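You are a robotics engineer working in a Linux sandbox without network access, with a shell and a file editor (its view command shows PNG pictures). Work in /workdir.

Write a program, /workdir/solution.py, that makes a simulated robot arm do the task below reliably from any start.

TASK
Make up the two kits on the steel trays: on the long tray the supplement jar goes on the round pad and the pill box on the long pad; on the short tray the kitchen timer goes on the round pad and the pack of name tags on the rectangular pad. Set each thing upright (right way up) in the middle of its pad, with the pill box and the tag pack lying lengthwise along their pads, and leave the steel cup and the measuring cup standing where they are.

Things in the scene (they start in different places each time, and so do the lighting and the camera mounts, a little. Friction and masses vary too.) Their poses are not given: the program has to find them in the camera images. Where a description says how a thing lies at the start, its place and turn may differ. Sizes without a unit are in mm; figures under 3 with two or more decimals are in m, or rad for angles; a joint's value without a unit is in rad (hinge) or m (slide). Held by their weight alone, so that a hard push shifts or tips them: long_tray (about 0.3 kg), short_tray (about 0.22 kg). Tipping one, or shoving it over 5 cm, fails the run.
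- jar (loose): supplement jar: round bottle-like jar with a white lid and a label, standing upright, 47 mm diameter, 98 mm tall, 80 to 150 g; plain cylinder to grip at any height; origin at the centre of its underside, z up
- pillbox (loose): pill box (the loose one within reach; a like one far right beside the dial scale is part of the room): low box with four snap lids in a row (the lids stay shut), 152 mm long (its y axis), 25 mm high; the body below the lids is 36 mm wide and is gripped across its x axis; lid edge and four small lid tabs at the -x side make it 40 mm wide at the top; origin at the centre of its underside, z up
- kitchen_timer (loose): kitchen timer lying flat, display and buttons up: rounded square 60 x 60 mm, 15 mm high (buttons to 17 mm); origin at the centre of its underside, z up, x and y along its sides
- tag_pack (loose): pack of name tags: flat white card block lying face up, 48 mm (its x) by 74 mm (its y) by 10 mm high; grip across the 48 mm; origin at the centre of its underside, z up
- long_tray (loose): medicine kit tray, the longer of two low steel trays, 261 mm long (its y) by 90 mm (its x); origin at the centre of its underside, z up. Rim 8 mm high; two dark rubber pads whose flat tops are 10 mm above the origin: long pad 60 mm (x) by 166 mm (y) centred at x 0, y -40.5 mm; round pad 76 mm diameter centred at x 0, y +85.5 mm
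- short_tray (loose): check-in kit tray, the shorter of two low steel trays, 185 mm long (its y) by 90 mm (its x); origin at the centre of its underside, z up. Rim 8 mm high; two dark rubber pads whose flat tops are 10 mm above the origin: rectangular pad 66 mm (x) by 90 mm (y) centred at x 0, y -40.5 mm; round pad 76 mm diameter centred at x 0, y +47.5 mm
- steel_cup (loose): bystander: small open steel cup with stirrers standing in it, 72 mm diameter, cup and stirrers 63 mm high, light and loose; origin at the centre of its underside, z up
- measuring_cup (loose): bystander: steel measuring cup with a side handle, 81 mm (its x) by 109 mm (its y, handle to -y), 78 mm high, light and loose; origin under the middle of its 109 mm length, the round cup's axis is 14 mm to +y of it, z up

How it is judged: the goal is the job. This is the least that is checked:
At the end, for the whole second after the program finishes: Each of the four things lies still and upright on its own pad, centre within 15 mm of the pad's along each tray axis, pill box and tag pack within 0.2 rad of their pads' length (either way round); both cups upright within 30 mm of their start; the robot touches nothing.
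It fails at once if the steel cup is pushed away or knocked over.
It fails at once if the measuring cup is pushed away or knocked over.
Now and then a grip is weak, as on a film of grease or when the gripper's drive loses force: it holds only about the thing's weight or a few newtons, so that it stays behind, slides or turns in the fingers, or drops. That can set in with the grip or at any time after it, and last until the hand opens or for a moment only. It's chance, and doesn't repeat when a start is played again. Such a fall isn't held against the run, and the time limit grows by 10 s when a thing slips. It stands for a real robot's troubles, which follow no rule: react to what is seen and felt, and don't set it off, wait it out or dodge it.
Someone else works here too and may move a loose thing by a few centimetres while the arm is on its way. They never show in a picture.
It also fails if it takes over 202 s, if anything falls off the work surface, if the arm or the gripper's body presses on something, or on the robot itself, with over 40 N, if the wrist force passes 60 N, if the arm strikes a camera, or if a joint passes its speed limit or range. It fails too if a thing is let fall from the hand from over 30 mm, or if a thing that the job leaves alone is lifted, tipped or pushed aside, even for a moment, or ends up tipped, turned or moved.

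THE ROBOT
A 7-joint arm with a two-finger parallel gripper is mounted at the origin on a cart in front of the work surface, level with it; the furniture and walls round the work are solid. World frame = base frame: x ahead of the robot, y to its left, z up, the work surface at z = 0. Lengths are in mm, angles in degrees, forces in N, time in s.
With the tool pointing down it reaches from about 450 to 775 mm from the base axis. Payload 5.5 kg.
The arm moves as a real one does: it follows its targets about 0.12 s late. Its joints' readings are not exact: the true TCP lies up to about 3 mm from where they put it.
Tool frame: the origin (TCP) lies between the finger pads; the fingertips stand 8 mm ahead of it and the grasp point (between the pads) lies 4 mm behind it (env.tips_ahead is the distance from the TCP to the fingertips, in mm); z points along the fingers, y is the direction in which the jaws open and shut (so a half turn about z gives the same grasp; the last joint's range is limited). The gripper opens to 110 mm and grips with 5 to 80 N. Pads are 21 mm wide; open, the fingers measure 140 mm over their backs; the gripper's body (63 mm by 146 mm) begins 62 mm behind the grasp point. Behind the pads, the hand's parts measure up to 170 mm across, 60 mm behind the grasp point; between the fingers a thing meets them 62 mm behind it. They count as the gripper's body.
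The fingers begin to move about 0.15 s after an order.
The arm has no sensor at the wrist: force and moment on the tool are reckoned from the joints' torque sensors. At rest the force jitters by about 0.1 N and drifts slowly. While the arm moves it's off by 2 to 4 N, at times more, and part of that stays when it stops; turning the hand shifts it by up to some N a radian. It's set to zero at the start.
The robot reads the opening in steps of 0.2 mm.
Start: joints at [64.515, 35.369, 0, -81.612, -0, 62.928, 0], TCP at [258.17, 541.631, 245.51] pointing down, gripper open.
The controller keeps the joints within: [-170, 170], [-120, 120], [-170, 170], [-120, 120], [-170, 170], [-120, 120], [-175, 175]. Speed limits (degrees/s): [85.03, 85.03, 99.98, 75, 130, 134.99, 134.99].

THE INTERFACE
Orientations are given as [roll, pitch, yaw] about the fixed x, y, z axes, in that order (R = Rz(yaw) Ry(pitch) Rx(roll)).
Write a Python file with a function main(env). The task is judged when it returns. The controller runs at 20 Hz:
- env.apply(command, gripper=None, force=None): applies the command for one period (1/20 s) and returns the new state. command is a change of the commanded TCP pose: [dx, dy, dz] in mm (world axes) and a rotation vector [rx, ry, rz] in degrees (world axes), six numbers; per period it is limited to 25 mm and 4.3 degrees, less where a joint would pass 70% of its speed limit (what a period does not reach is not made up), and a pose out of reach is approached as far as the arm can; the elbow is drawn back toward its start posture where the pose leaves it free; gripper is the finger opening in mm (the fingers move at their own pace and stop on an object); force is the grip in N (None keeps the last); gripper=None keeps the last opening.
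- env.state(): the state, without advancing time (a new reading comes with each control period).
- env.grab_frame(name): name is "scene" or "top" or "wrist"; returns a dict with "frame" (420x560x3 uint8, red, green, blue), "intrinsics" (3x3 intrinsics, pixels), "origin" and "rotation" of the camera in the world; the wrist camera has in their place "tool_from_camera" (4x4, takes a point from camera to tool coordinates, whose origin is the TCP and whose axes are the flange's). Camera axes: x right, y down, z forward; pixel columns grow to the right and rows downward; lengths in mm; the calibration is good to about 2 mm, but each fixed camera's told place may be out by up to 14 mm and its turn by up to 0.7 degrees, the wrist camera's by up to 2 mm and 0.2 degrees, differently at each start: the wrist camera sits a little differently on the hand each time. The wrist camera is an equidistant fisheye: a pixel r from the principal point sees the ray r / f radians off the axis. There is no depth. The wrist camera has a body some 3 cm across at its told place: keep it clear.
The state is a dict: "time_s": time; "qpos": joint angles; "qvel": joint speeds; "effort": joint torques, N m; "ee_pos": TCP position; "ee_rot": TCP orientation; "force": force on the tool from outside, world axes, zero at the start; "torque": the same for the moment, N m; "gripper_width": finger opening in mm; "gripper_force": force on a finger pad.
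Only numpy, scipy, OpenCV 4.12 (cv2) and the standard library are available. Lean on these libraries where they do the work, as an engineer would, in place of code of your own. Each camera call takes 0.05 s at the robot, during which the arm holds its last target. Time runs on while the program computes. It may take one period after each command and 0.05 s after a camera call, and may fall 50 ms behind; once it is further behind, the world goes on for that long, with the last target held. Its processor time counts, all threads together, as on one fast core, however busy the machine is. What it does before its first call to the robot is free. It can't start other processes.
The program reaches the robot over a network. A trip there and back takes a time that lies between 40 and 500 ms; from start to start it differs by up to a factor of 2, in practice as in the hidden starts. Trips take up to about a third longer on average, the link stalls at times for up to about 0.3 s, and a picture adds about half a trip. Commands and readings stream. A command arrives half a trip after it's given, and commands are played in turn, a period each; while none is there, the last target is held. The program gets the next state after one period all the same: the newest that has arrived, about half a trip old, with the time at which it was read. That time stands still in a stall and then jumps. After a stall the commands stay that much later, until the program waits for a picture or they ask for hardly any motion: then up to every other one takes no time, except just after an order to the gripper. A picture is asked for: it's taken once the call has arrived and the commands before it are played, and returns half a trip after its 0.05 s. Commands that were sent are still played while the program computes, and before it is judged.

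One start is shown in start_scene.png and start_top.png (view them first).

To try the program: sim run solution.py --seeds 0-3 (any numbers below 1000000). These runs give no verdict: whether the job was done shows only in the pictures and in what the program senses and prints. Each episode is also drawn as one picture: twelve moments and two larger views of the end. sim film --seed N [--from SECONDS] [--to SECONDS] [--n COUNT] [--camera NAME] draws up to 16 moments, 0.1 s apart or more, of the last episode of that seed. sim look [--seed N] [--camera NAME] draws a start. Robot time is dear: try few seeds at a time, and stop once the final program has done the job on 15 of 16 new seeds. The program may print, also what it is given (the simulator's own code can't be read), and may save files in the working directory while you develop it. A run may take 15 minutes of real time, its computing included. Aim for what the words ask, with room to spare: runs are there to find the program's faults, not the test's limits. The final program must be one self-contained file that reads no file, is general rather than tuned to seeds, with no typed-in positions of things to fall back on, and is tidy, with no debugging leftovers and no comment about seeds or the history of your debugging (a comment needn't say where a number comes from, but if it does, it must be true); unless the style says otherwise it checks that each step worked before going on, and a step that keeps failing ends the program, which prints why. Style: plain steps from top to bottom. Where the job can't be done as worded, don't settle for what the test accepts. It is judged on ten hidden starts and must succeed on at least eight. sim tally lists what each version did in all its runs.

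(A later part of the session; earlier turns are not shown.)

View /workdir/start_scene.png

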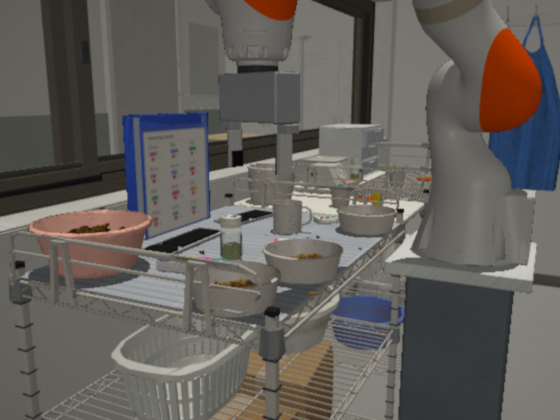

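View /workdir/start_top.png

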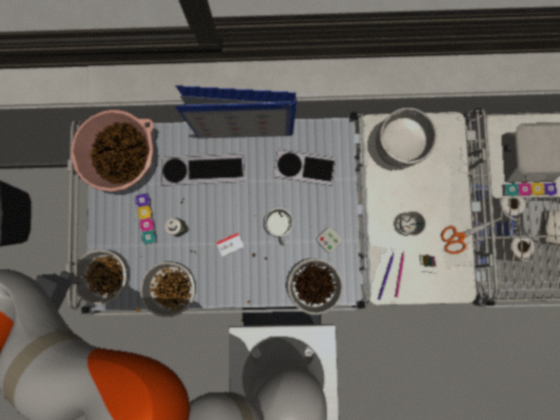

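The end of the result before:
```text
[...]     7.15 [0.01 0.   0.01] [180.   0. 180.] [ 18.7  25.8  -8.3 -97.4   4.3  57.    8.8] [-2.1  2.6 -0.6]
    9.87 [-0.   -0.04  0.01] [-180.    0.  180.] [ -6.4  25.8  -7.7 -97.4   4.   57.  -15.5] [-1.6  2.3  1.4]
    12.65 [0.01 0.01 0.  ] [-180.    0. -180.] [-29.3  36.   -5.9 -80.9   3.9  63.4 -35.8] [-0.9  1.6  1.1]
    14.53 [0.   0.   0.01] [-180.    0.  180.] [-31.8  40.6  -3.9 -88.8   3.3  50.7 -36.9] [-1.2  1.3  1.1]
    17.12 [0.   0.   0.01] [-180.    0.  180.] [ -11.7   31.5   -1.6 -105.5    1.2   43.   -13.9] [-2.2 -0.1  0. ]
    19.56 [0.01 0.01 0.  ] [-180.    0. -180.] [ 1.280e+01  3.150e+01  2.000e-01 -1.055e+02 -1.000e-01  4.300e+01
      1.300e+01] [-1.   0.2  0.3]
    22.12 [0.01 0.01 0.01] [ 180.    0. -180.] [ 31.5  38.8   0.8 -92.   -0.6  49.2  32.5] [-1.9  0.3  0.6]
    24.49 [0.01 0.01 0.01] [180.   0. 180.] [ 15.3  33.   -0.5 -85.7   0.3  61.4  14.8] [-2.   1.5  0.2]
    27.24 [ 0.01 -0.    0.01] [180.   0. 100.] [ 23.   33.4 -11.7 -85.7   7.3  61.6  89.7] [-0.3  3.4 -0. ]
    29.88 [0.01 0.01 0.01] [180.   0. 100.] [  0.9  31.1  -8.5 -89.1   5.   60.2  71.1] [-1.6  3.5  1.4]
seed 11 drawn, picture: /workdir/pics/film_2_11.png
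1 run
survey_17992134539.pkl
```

```bash
cd /workdir; python3 -c "
import cv2,numpy as np,pickle,glob
out,log=pickle.load(open(glob.glob('data/survey*')[0],'rb'))
ims=[f['frame'][...,::-1] for f in out[1:]]
cv2.imwrite('m0.png',np.vstack([np.hstack(ims[j*3:j*3+3]) for j in range(4)]))
for s in log[:75]: print(round(s['time_s'],3),s['ee_pos'].round(1),s['force'].round(1))
"
```

View /workdir/m0.png

View /workdir/pics/film_2_11.png

```text
1.433 [258.2 541.6 245.5] [ 0.  -0.2  0. ]
1.483 [258.2 541.6 245.5] [-0.  -0.1  0.1]
1.533 [258.2 541.6 245.5] [ 0.  -0.1  0. ]
1.692 [258.2 541.6 245.5] [-0.1  0.1  0.1]
1.742 [258.2 541.6 245.5] [-0.  -0.4  0. ]
1.792 [258.2 541.6 245.5] [-0.1 -0.2 -0.1]
1.842 [258.2 541.6 245.5] [-0.1 -0.3 -0.1]
1.892 [258.2 541.6 245.5] [-0.1 -0.2  0.2]
1.933 [258.2 541.6 245.5] [ 0.  -0.1  0.1]
1.983 [258.2 541.6 245.5] [-0.  -0.3  0. ]
2.033 [258.2 541.6 245.5] [-0.1 -0.2  0.2]
2.083 [258.2 541.6 245.5] [-0.4  0.1  0.2]
2.117 [258.3 541.5 245.5] [-0.4  0.6  0.7]
2.125 [258.4 541.5 245.5] [-0.7  0.6  0.7]
2.175 [259.1 540.8 245.5] [-0.3  0.8  0.3]
2.225 [260.4 539.7 245.5] [-0.1 -0.4  0.7]
2.275 [262.5 537.9 245.5] [-0.9 -0.4  0.8]
2.358 [267.4 533.7 245.4] [-0.   0.2  0.6]
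2.408 [271.5 530.2 245.5] [-0.7  0.6  1. ]
2.458 [276.3 526.1 245.5] [-1.3  0.4  2.2]
2.525 [283.9 519.6 245.4] [-1.8  1.3 -0.1]
2.575 [290.4 514.1 245.4] [-1.2  0.4  1.1]
2.625 [297.5 508.  245.4] [-1.3 -0.5  1. ]
2.675 [305.2 501.5 245.4] [-1.6  0.8  0.7]
2.742 [316.3 492.  245.4] [-1.   1.2  1. ]
2.792 [325.1 484.5 245.4] [-1.1  0.7  1.5]
2.842 [334.3 476.6 245.3] [-0.6 -0.1  0.9]
2.9 [345.5 467.1 245.4] [-1.2  0.9  1.7]
2.95 [355.3 458.7 245.3] [-1.8  1.6  1.1]
3.0 [365.3 450.1 245.3] [-0.4  0.3 -0. ]
3.05 [375.4 441.5 245.3] [-1.5  0.4  0.4]
3.083 [382.1 435.7 245.3] [-1.9  0.1  0.7]
3.083 [382.1 435.7 245.3] [-1.9  0.1  0.7]
3.133 [392.3 427.  245.2] [-2.3  0.1  0.4]
3.183 [402.4 418.3 245.2] [-1.8  0.4  0.5]
3.233 [412.3 409.8 245.2] [-1.9 -0.4 -0. ]
3.275 [420.4 402.9 245.2] [-1.2 -0.   0.2]
3.275 [420.4 402.9 245.2] [-1.2 -0.   0.2]
3.292 [423.6 400.1 245.2] [-1.4  0.5  0.9]
3.342 [433.  392.1 245.2] [-0.8  1.   0.4]
3.392 [442.  384.3 245.1] [-0.5  0.2  0.1]
3.442 [450.6 376.9 245.1] [-0.4  1.2  1.3]
3.6 [474.5 356.3 245.1] [-1.3 -0.7  0.6]
3.65 [480.8 350.9 245.1] [-1.1  1.3  1.6]
3.717 [488.2 344.5 245. ] [-1.7  1.1 -0.2]
3.717 [488.2 344.5 245. ] [-1.7  1.1 -0.2]
4.825 [505. 330. 245.] [-1.9  1.4  1.5]
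4.825 [505. 330. 245.] [-1.9  1.4  1.5]
4.825 [505. 330. 245.] [-1.9  1.4  1.5]
4.833 [505. 330. 245.] [-2.2  1.3  1.6]
4.883 [505. 330. 245.] [-1.9  1.3  1.6]
4.933 [505. 330. 245.] [-2.1  1.2  1.7]
4.983 [505. 330. 245.] [-2.   1.3  1.5]
5.167 [505. 330. 245.] [-1.8  1.1  1.7]
5.208 [505. 330. 245.] [-2.1  1.3  1.6]
5.233 [505. 330. 245.] [-1.9  1.3  1.6]
5.283 [505. 330. 245.] [-1.9  1.3  1.7]
5.333 [505. 330. 245.] [-2.   1.2  1.5]
5.383 [505. 330. 245.] [-2.   1.7  1.8]
5.475 [504.9 328.1 245. ] [-1.9  2.3  1. ]
5.525 [504.9 325.3 244.9] [-1.6  2.7  0.5]
5.575 [505.  320.9 245. ] [-1.8  2.6  0.7]
5.592 [505.  319.1 245. ] [-2.   2.1  0.5]
5.592 [505.  319.1 245. ] [-2.   2.1  0.5]
5.633 [505.  313.9 245. ] [-1.5  3.3  1.1]
5.683 [505.  306.3 245. ] [-0.9  2.3 -0.3]
5.733 [505.1 297.3 245. ] [-0.9  2.   1.5]
5.783 [505.1 287.1 245. ] [-1.9  2.5  0.9]
5.925 [505.3 253.  245. ] [-1.2  2.4  1.1]
5.975 [505.3 239.7 245. ] [-1.4  2.8  1. ]
5.983 [505.3 237.5 245. ] [-1.8  2.1  0.7]
5.983 [505.3 237.5 245. ] [-1.8  2.1  0.7]
6.008 [505.3 230.7 245. ] [-1.6  2.3  1. ]
6.058 [505.3 217.1 245.1] [-0.6  1.7  1. ]
6.108 [505.3 203.5 245.1] [-3.2  0.8  0.6]
```

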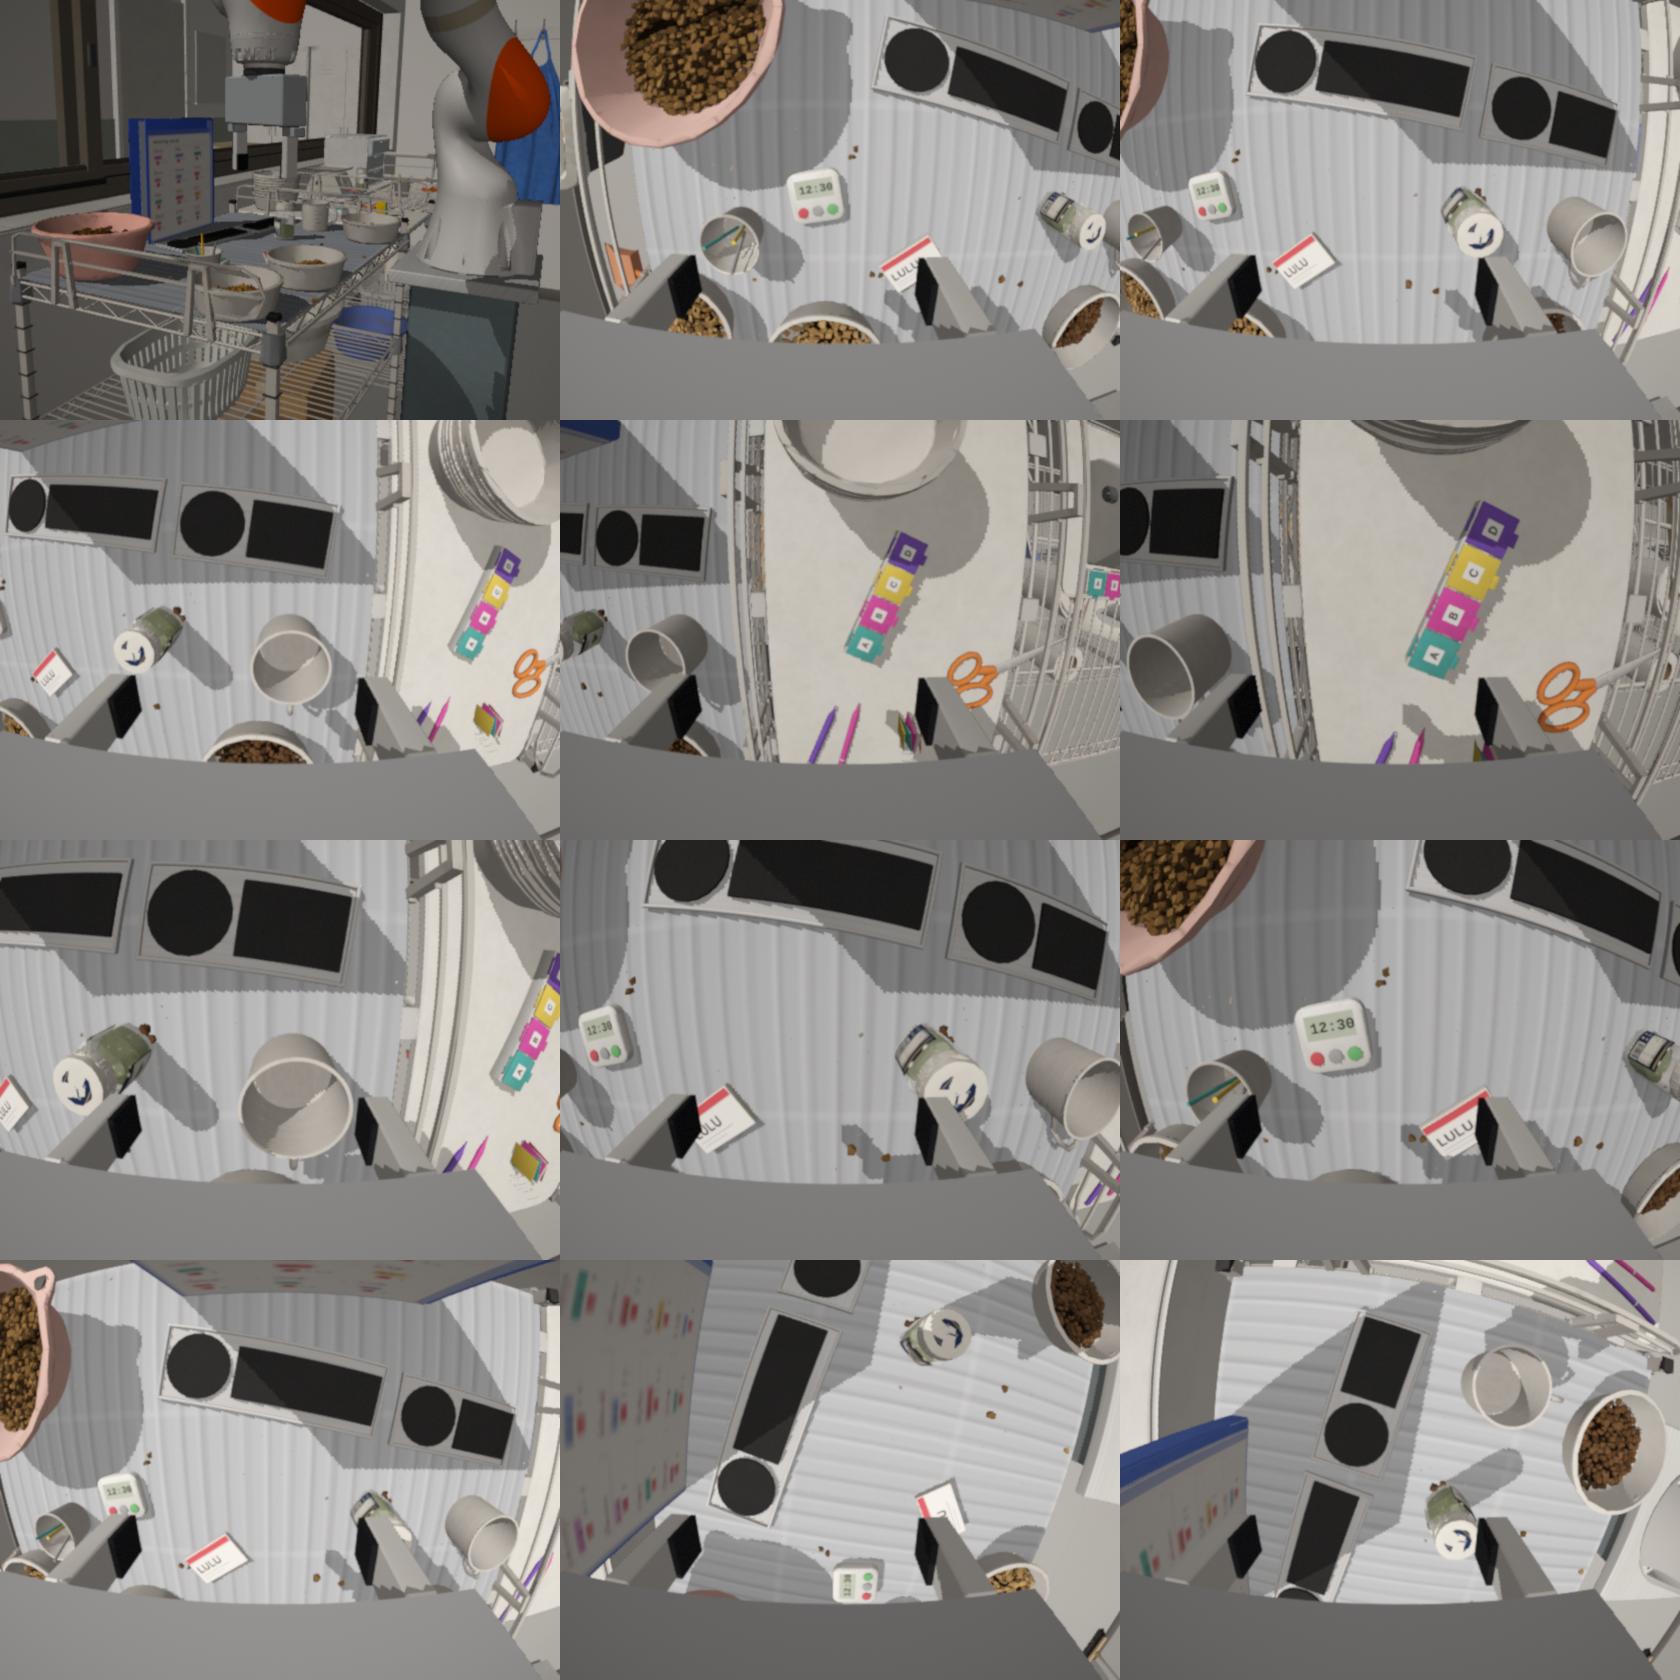

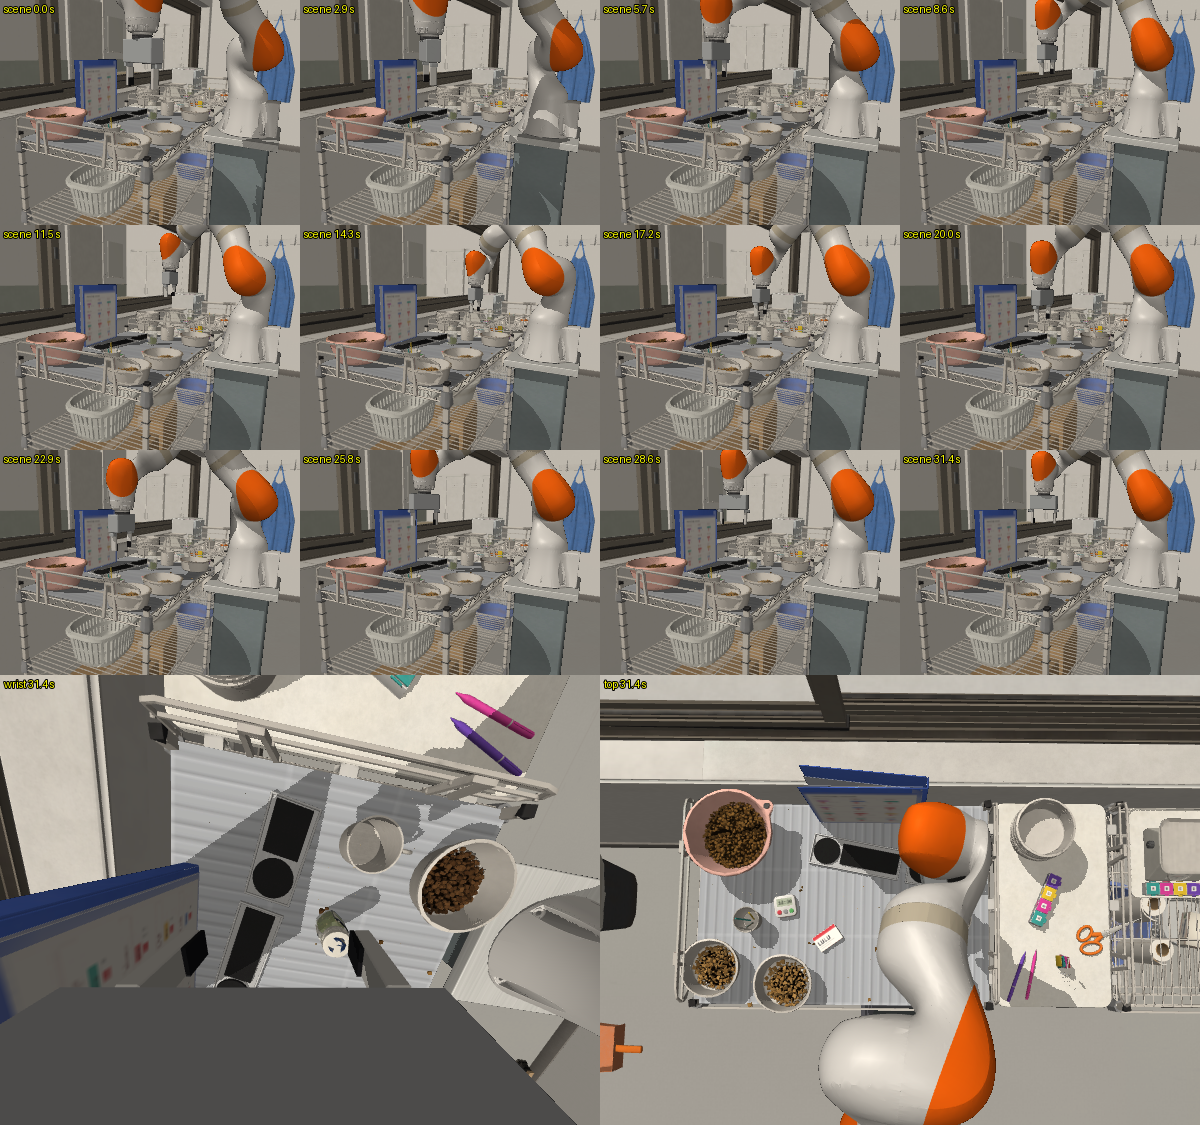

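```bash
cd /workdir; cat > tl.py <<'E'
import numpy as np, cv2, pickle, glob
from scipy.spatial.transform import Rotation as Rot
class V:
    def __init__(s,f):
        s.img=f['frame']; s.K=f['intrinsics']; s.fish='tool_from_camera' in f
        if s.fish:
            st=f['state']; R=Rot.from_euler('xyz',st['ee_rot'],degrees=True).as_matrix(); T=f['tool_from_camera']
            s.R=R@T[:3,:3]; s.o=st['ee_pos']+R@T[:3,3]
        else: s.R=Rot.from_euler('xyz',f['rotation'],degrees=True).as_matrix(); s.o=f['origin']
    def proj(s,P):
        c=(np.asarray(P,float)-s.o)@s.R
        if s.fish:
            r=np.hypot(c[...,0],c[...,1])+1e-9; k=np.arctan2(r,c[...,2])/r
        else: k=1/c[...,2]
        return np.stack([s.K[0,2]+s.K[0,0]*k*c[...,0],s.K[1,2]+s.K[1,1]*k*c[...,1]],-1)
    def ray(s,u,v):
        x=(u-s.K[0,2])/s.K[0,0]; y=(v-s.K[1,2])/s.K[1,1]
        if s.fish:
            t=np.hypot(x,y); d=np.array([x/t*np.sin(t),y/t*np.sin(t),np.cos(t)])
        else: d=np.array([x,y,1.])
        return s.R@d/np.linalg.norm(d)
    def hit(s,u,v,z):
        d=s.ray(u,v); return s.o+d*(z-s.o[2])/d[2]
    def ortho(s,x0,x1,y0,y1,z,res):
        X,Y=np.meshgrid(np.arange(x1,x0,-res),np.arange(y1,y0,-res),indexing='ij')
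        m=s.proj(np.stack([X,Y,X*0+z],-1)).astype(np.float32)
        return cv2.remap(s.img,m,None,cv2.INTER_CUBIC)
def tri(obs):
    A=np.zeros((3,3));b=np.zeros(3)
    for v,u,w in obs:
        d=v.ray(u,w);M=np.eye(3)-np.outer(d,d);A+=M;b+=M@v.o
    p=np.linalg.solve(A,b); return p.round(1),[(v.proj(p)-(u,w)).round(1) for v,u,w in obs]
def grid(im,x1,y1,res,step=50):
    im=im.copy()
    for x in range(int(x1//step*step),-500,-step):
        r=int((x1-x)/res); cv2.line(im,(0,r),(im.shape[1],r),(0,255,0),1); cv2.putText(im,str(x),(0,r),0,.4,(255,0,0),1)
    for y in range(int(y1//step*step),-900,-step):
        c=int((y1-y)/res); cv2.line(im,(c,0),(c,im.shape[0]),(0,255,0),1); cv2.putText(im,str(y),(c,12),0,.4,(255,0,0),1)
    return im
E
python3 -c "
from tl import *
out,log=pickle.load(open(glob.glob('data/survey*')[0],'rb'))
vs=[V(f) for f in out]
a=grid(vs[0].ortho(150,900,-700,700,0,1),900,700,1)
ms=[v.ortho(150,900,-700,700,0,1) for v in vs[2:6]]
b=grid(np.hstack([ms[0][:,:480],ms[1][:,480:700],ms[2][:,700:920],ms[3][:,920:]]),900,700,1)
cv2.imwrite('m0.png',np.vstack([a,b])[...,::-1])
ims=[cv2.resize(vs[i].img,None,fx=1.75,fy=1.75,interpolation=cv2.INTER_CUBIC) for i in (4,5,1,12)]
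cv2.imwrite('m1.png',np.vstack([np.hstack(ims[:2]),np.hstack(ims[2:])])[...,::-1])
"
```

View /workdir/m0.png

View /workdir/m1.png

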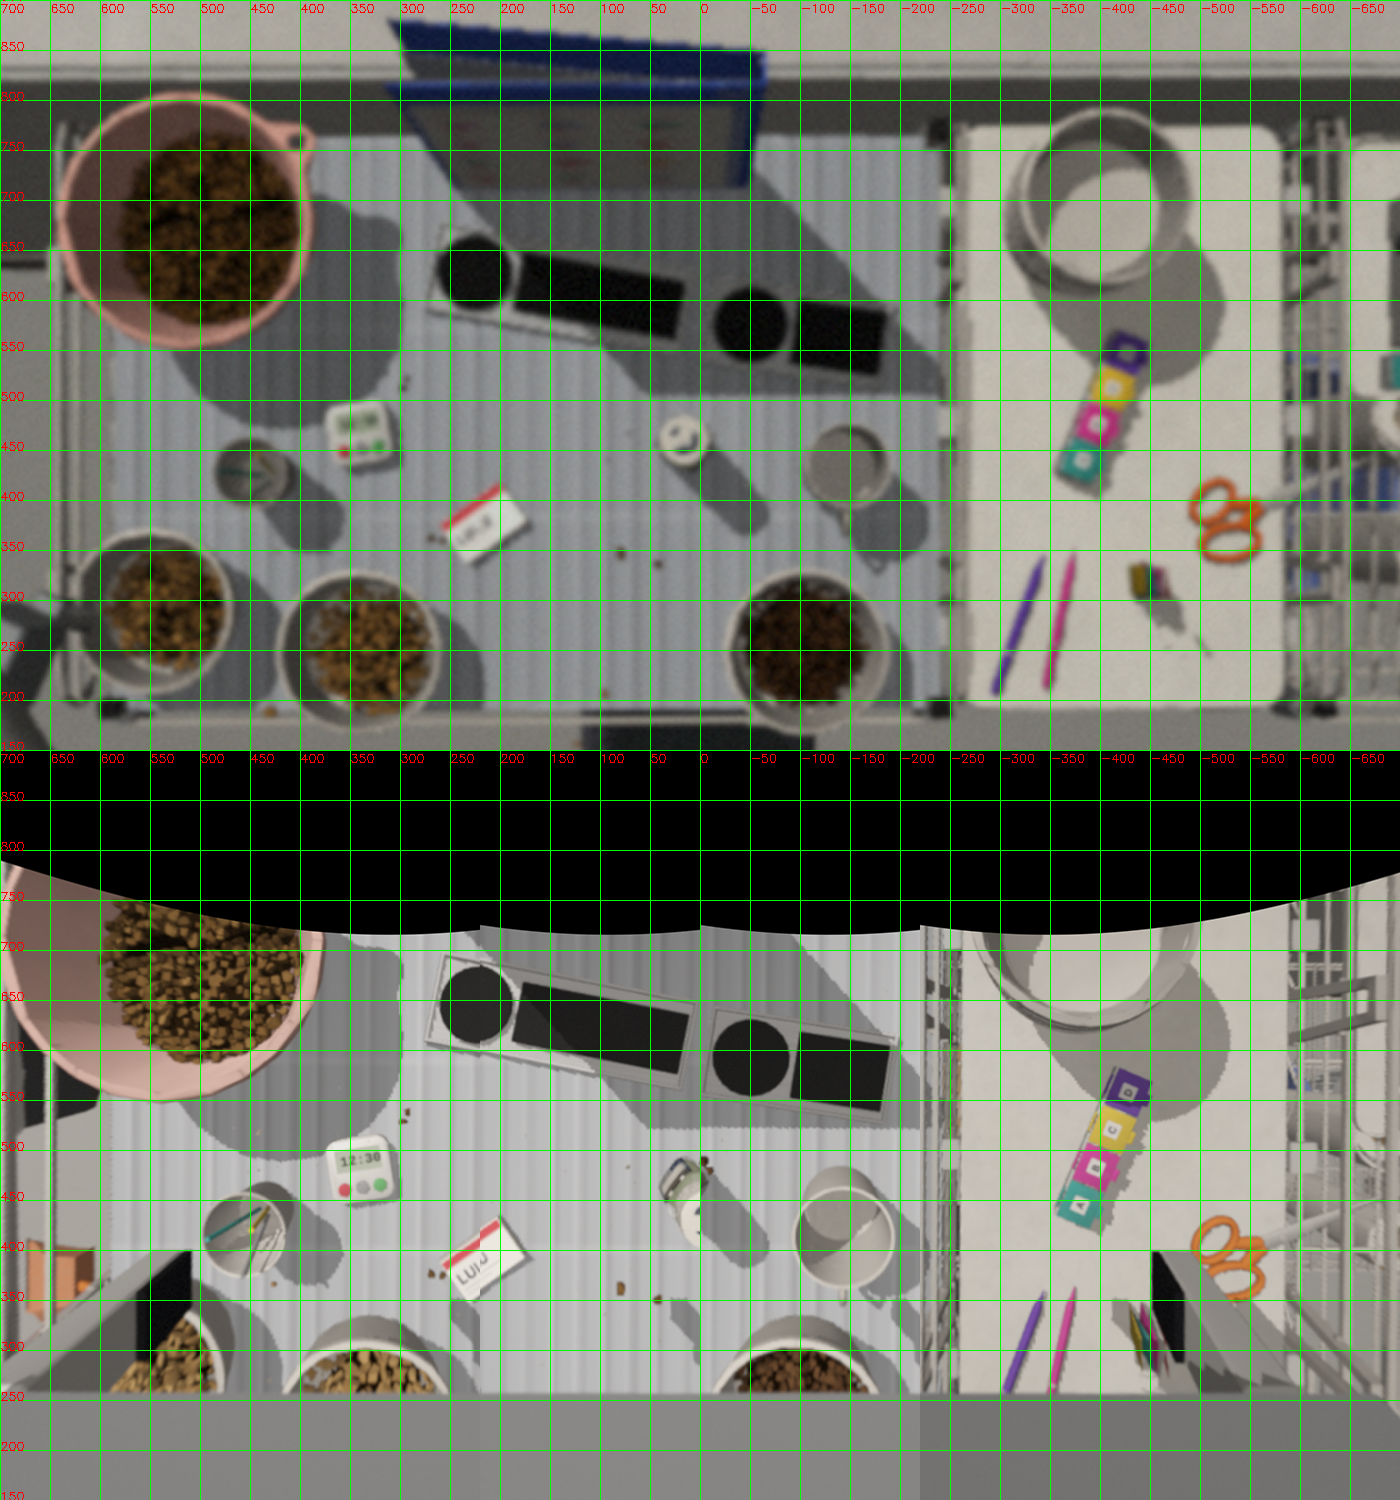

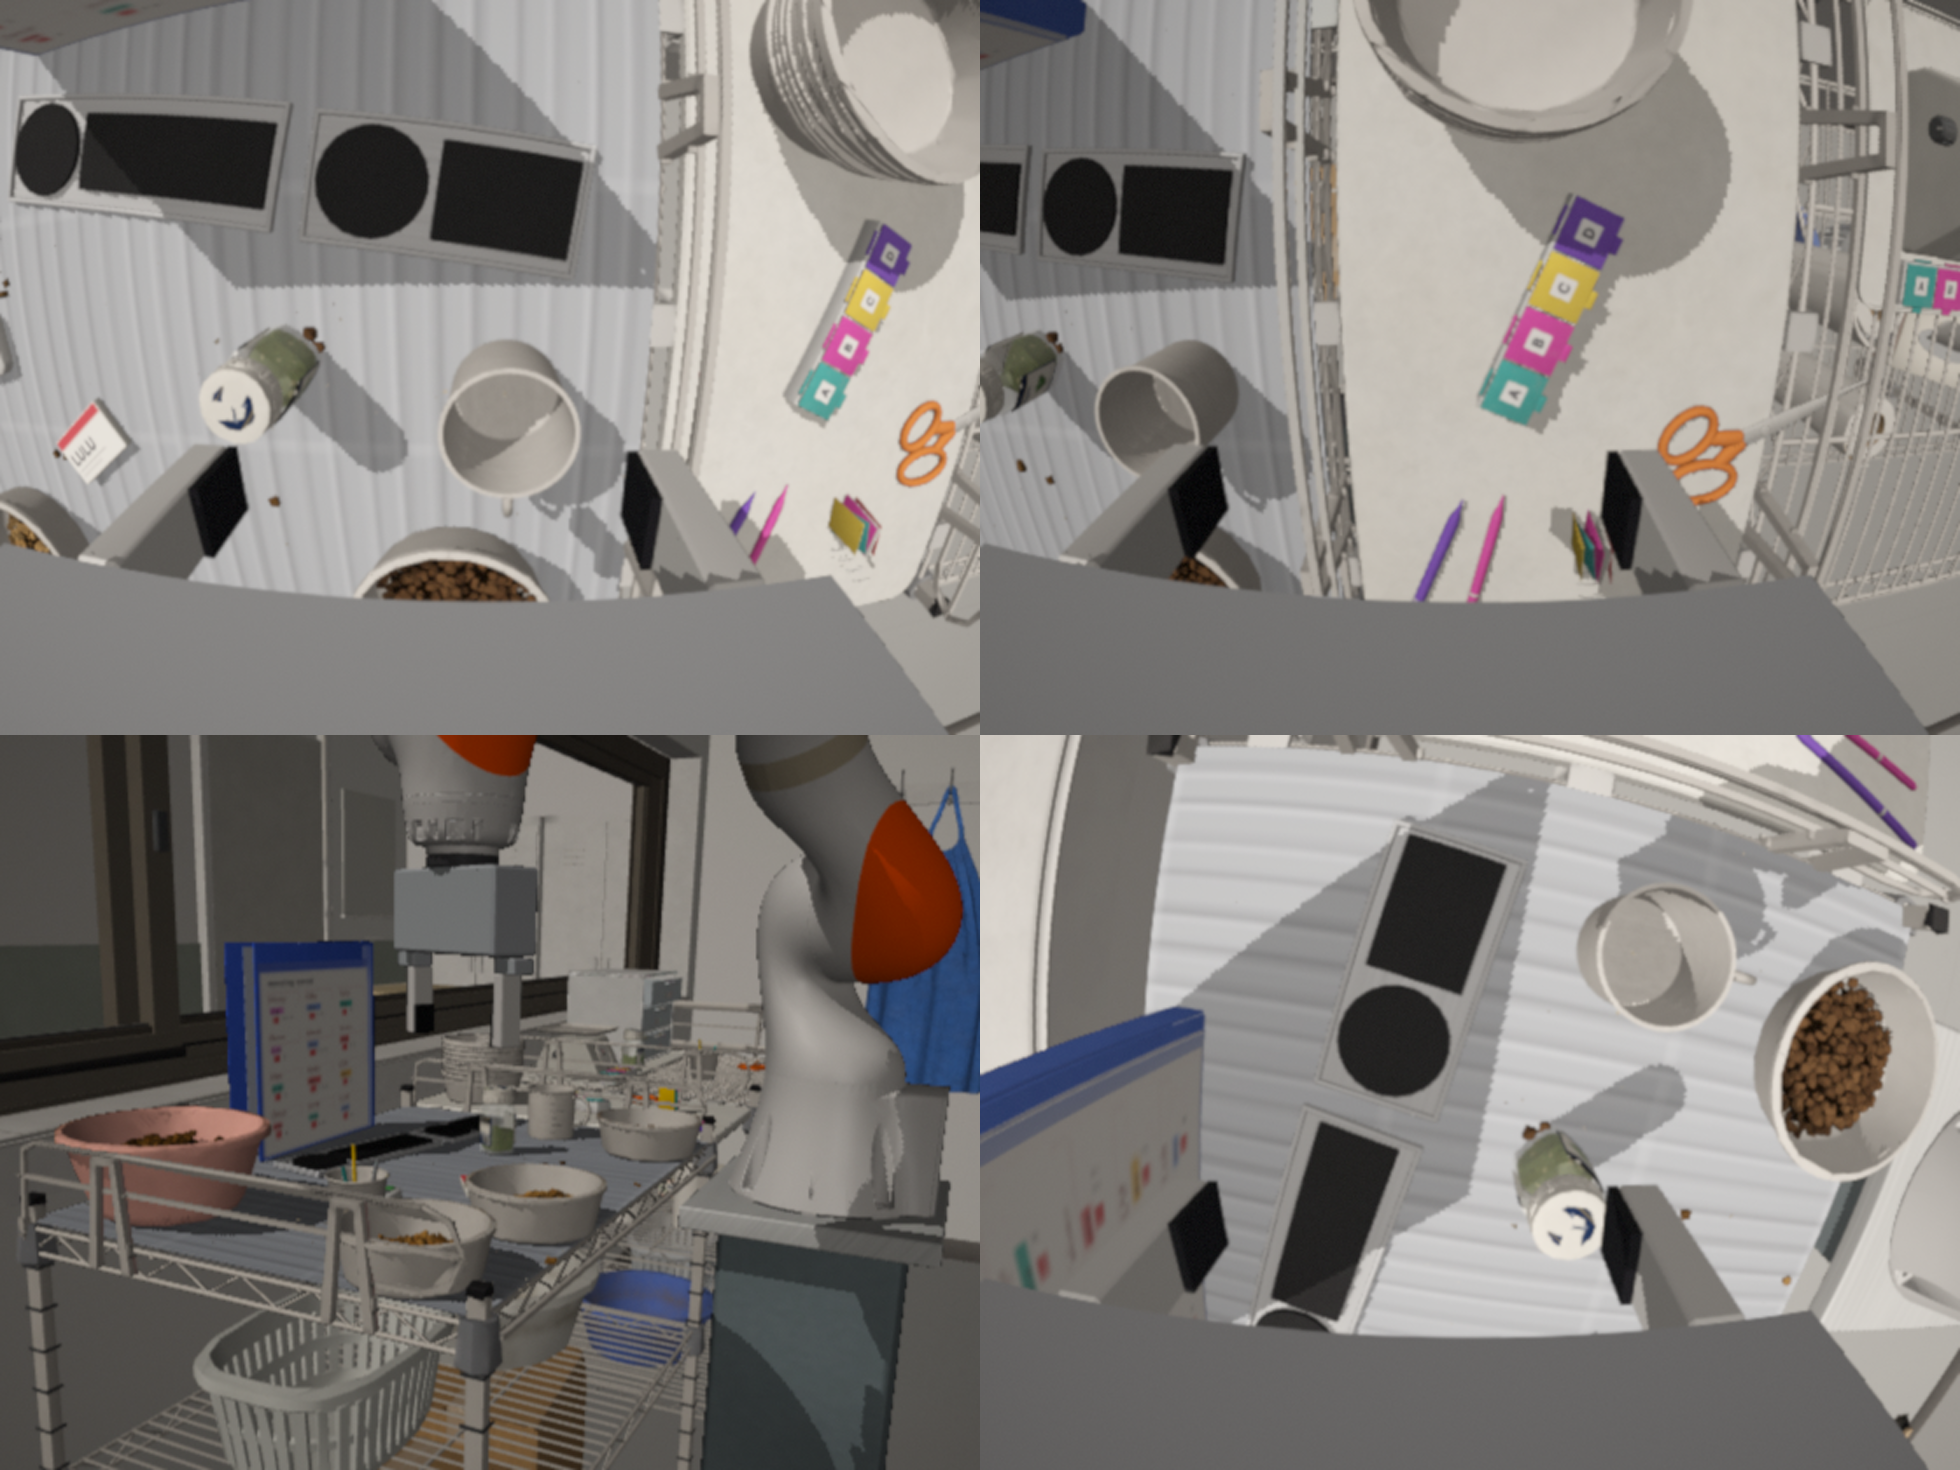

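```bash
cd /workdir; python3 -c "
from tl import *
out,log=pickle.load(open(glob.glob('data/survey*')[0],'rb'))
vs=[V(f) for f in out]
k=1/1.75
print('bracket',tri([(vs[4],718*k,137*k),(vs[5],(1272-980)*k,135*k)]),tri([(vs[4],702*k,137*k),(vs[5],(1260-980)*k,135*k)]))
print('sign top right front',tri([(vs[12],(1204-980)*k,(1012-735)*k),(vs[1],372*k,(942-735)*k)]))
print('sign base',vs[10].hit(428,43,0),vs[10].hit(280,32,0),vs[10].hit(130,8,0),vs[11].hit(127,180,0),vs[11].hit(150,20,0))
ims=[cv2.resize(vs[i].img,None,fx=1.75,fy=1.75,interpolation=cv2.INTER_CUBIC) for i in (6,7,10,11)]
cv2.imwrite('m1.png',np.vstack([np.hstack(ims[:2]),np.hstack(ims[2:])])[...,::-1])
# plane sweep
ims=[]
for z in (60,75,90,105):
  ims.append(np.hstack([vs[i].ortho(380,680,-300,-190,z,.7) for i in (4,5,6,7,12)]))
cv2.imwrite('m0.png',np.vstack([np.hstack(ims[:2]),np.hstack(ims[2:])])[...,::-1])
"
```

View /workdir/m0.png

View /workdir/m1.png

```text
bracket (array([ 616.4, -247.7,   88.5]), [array([-0. ,  0.4]), array([-0. , -0.4])]) (array([ 616.6, -239.9,   85.2]), [array([ 0. , -0.5]), array([0. , 0.5])])
sign top right front (array([672.1, -64. , 269.1]), [array([-121.6,   70.1]), array([22., 12.])])
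sign base [730.77115403 -48.82224684   0.        ] [729.72970643 130.63965555   0.        ] [ 7.78139005e+02  3.14484636e+02 -5.68434189e-14] [731.8230677  181.48330198   0.        ] [728.40241751 -20.40516416   0.        ]
```

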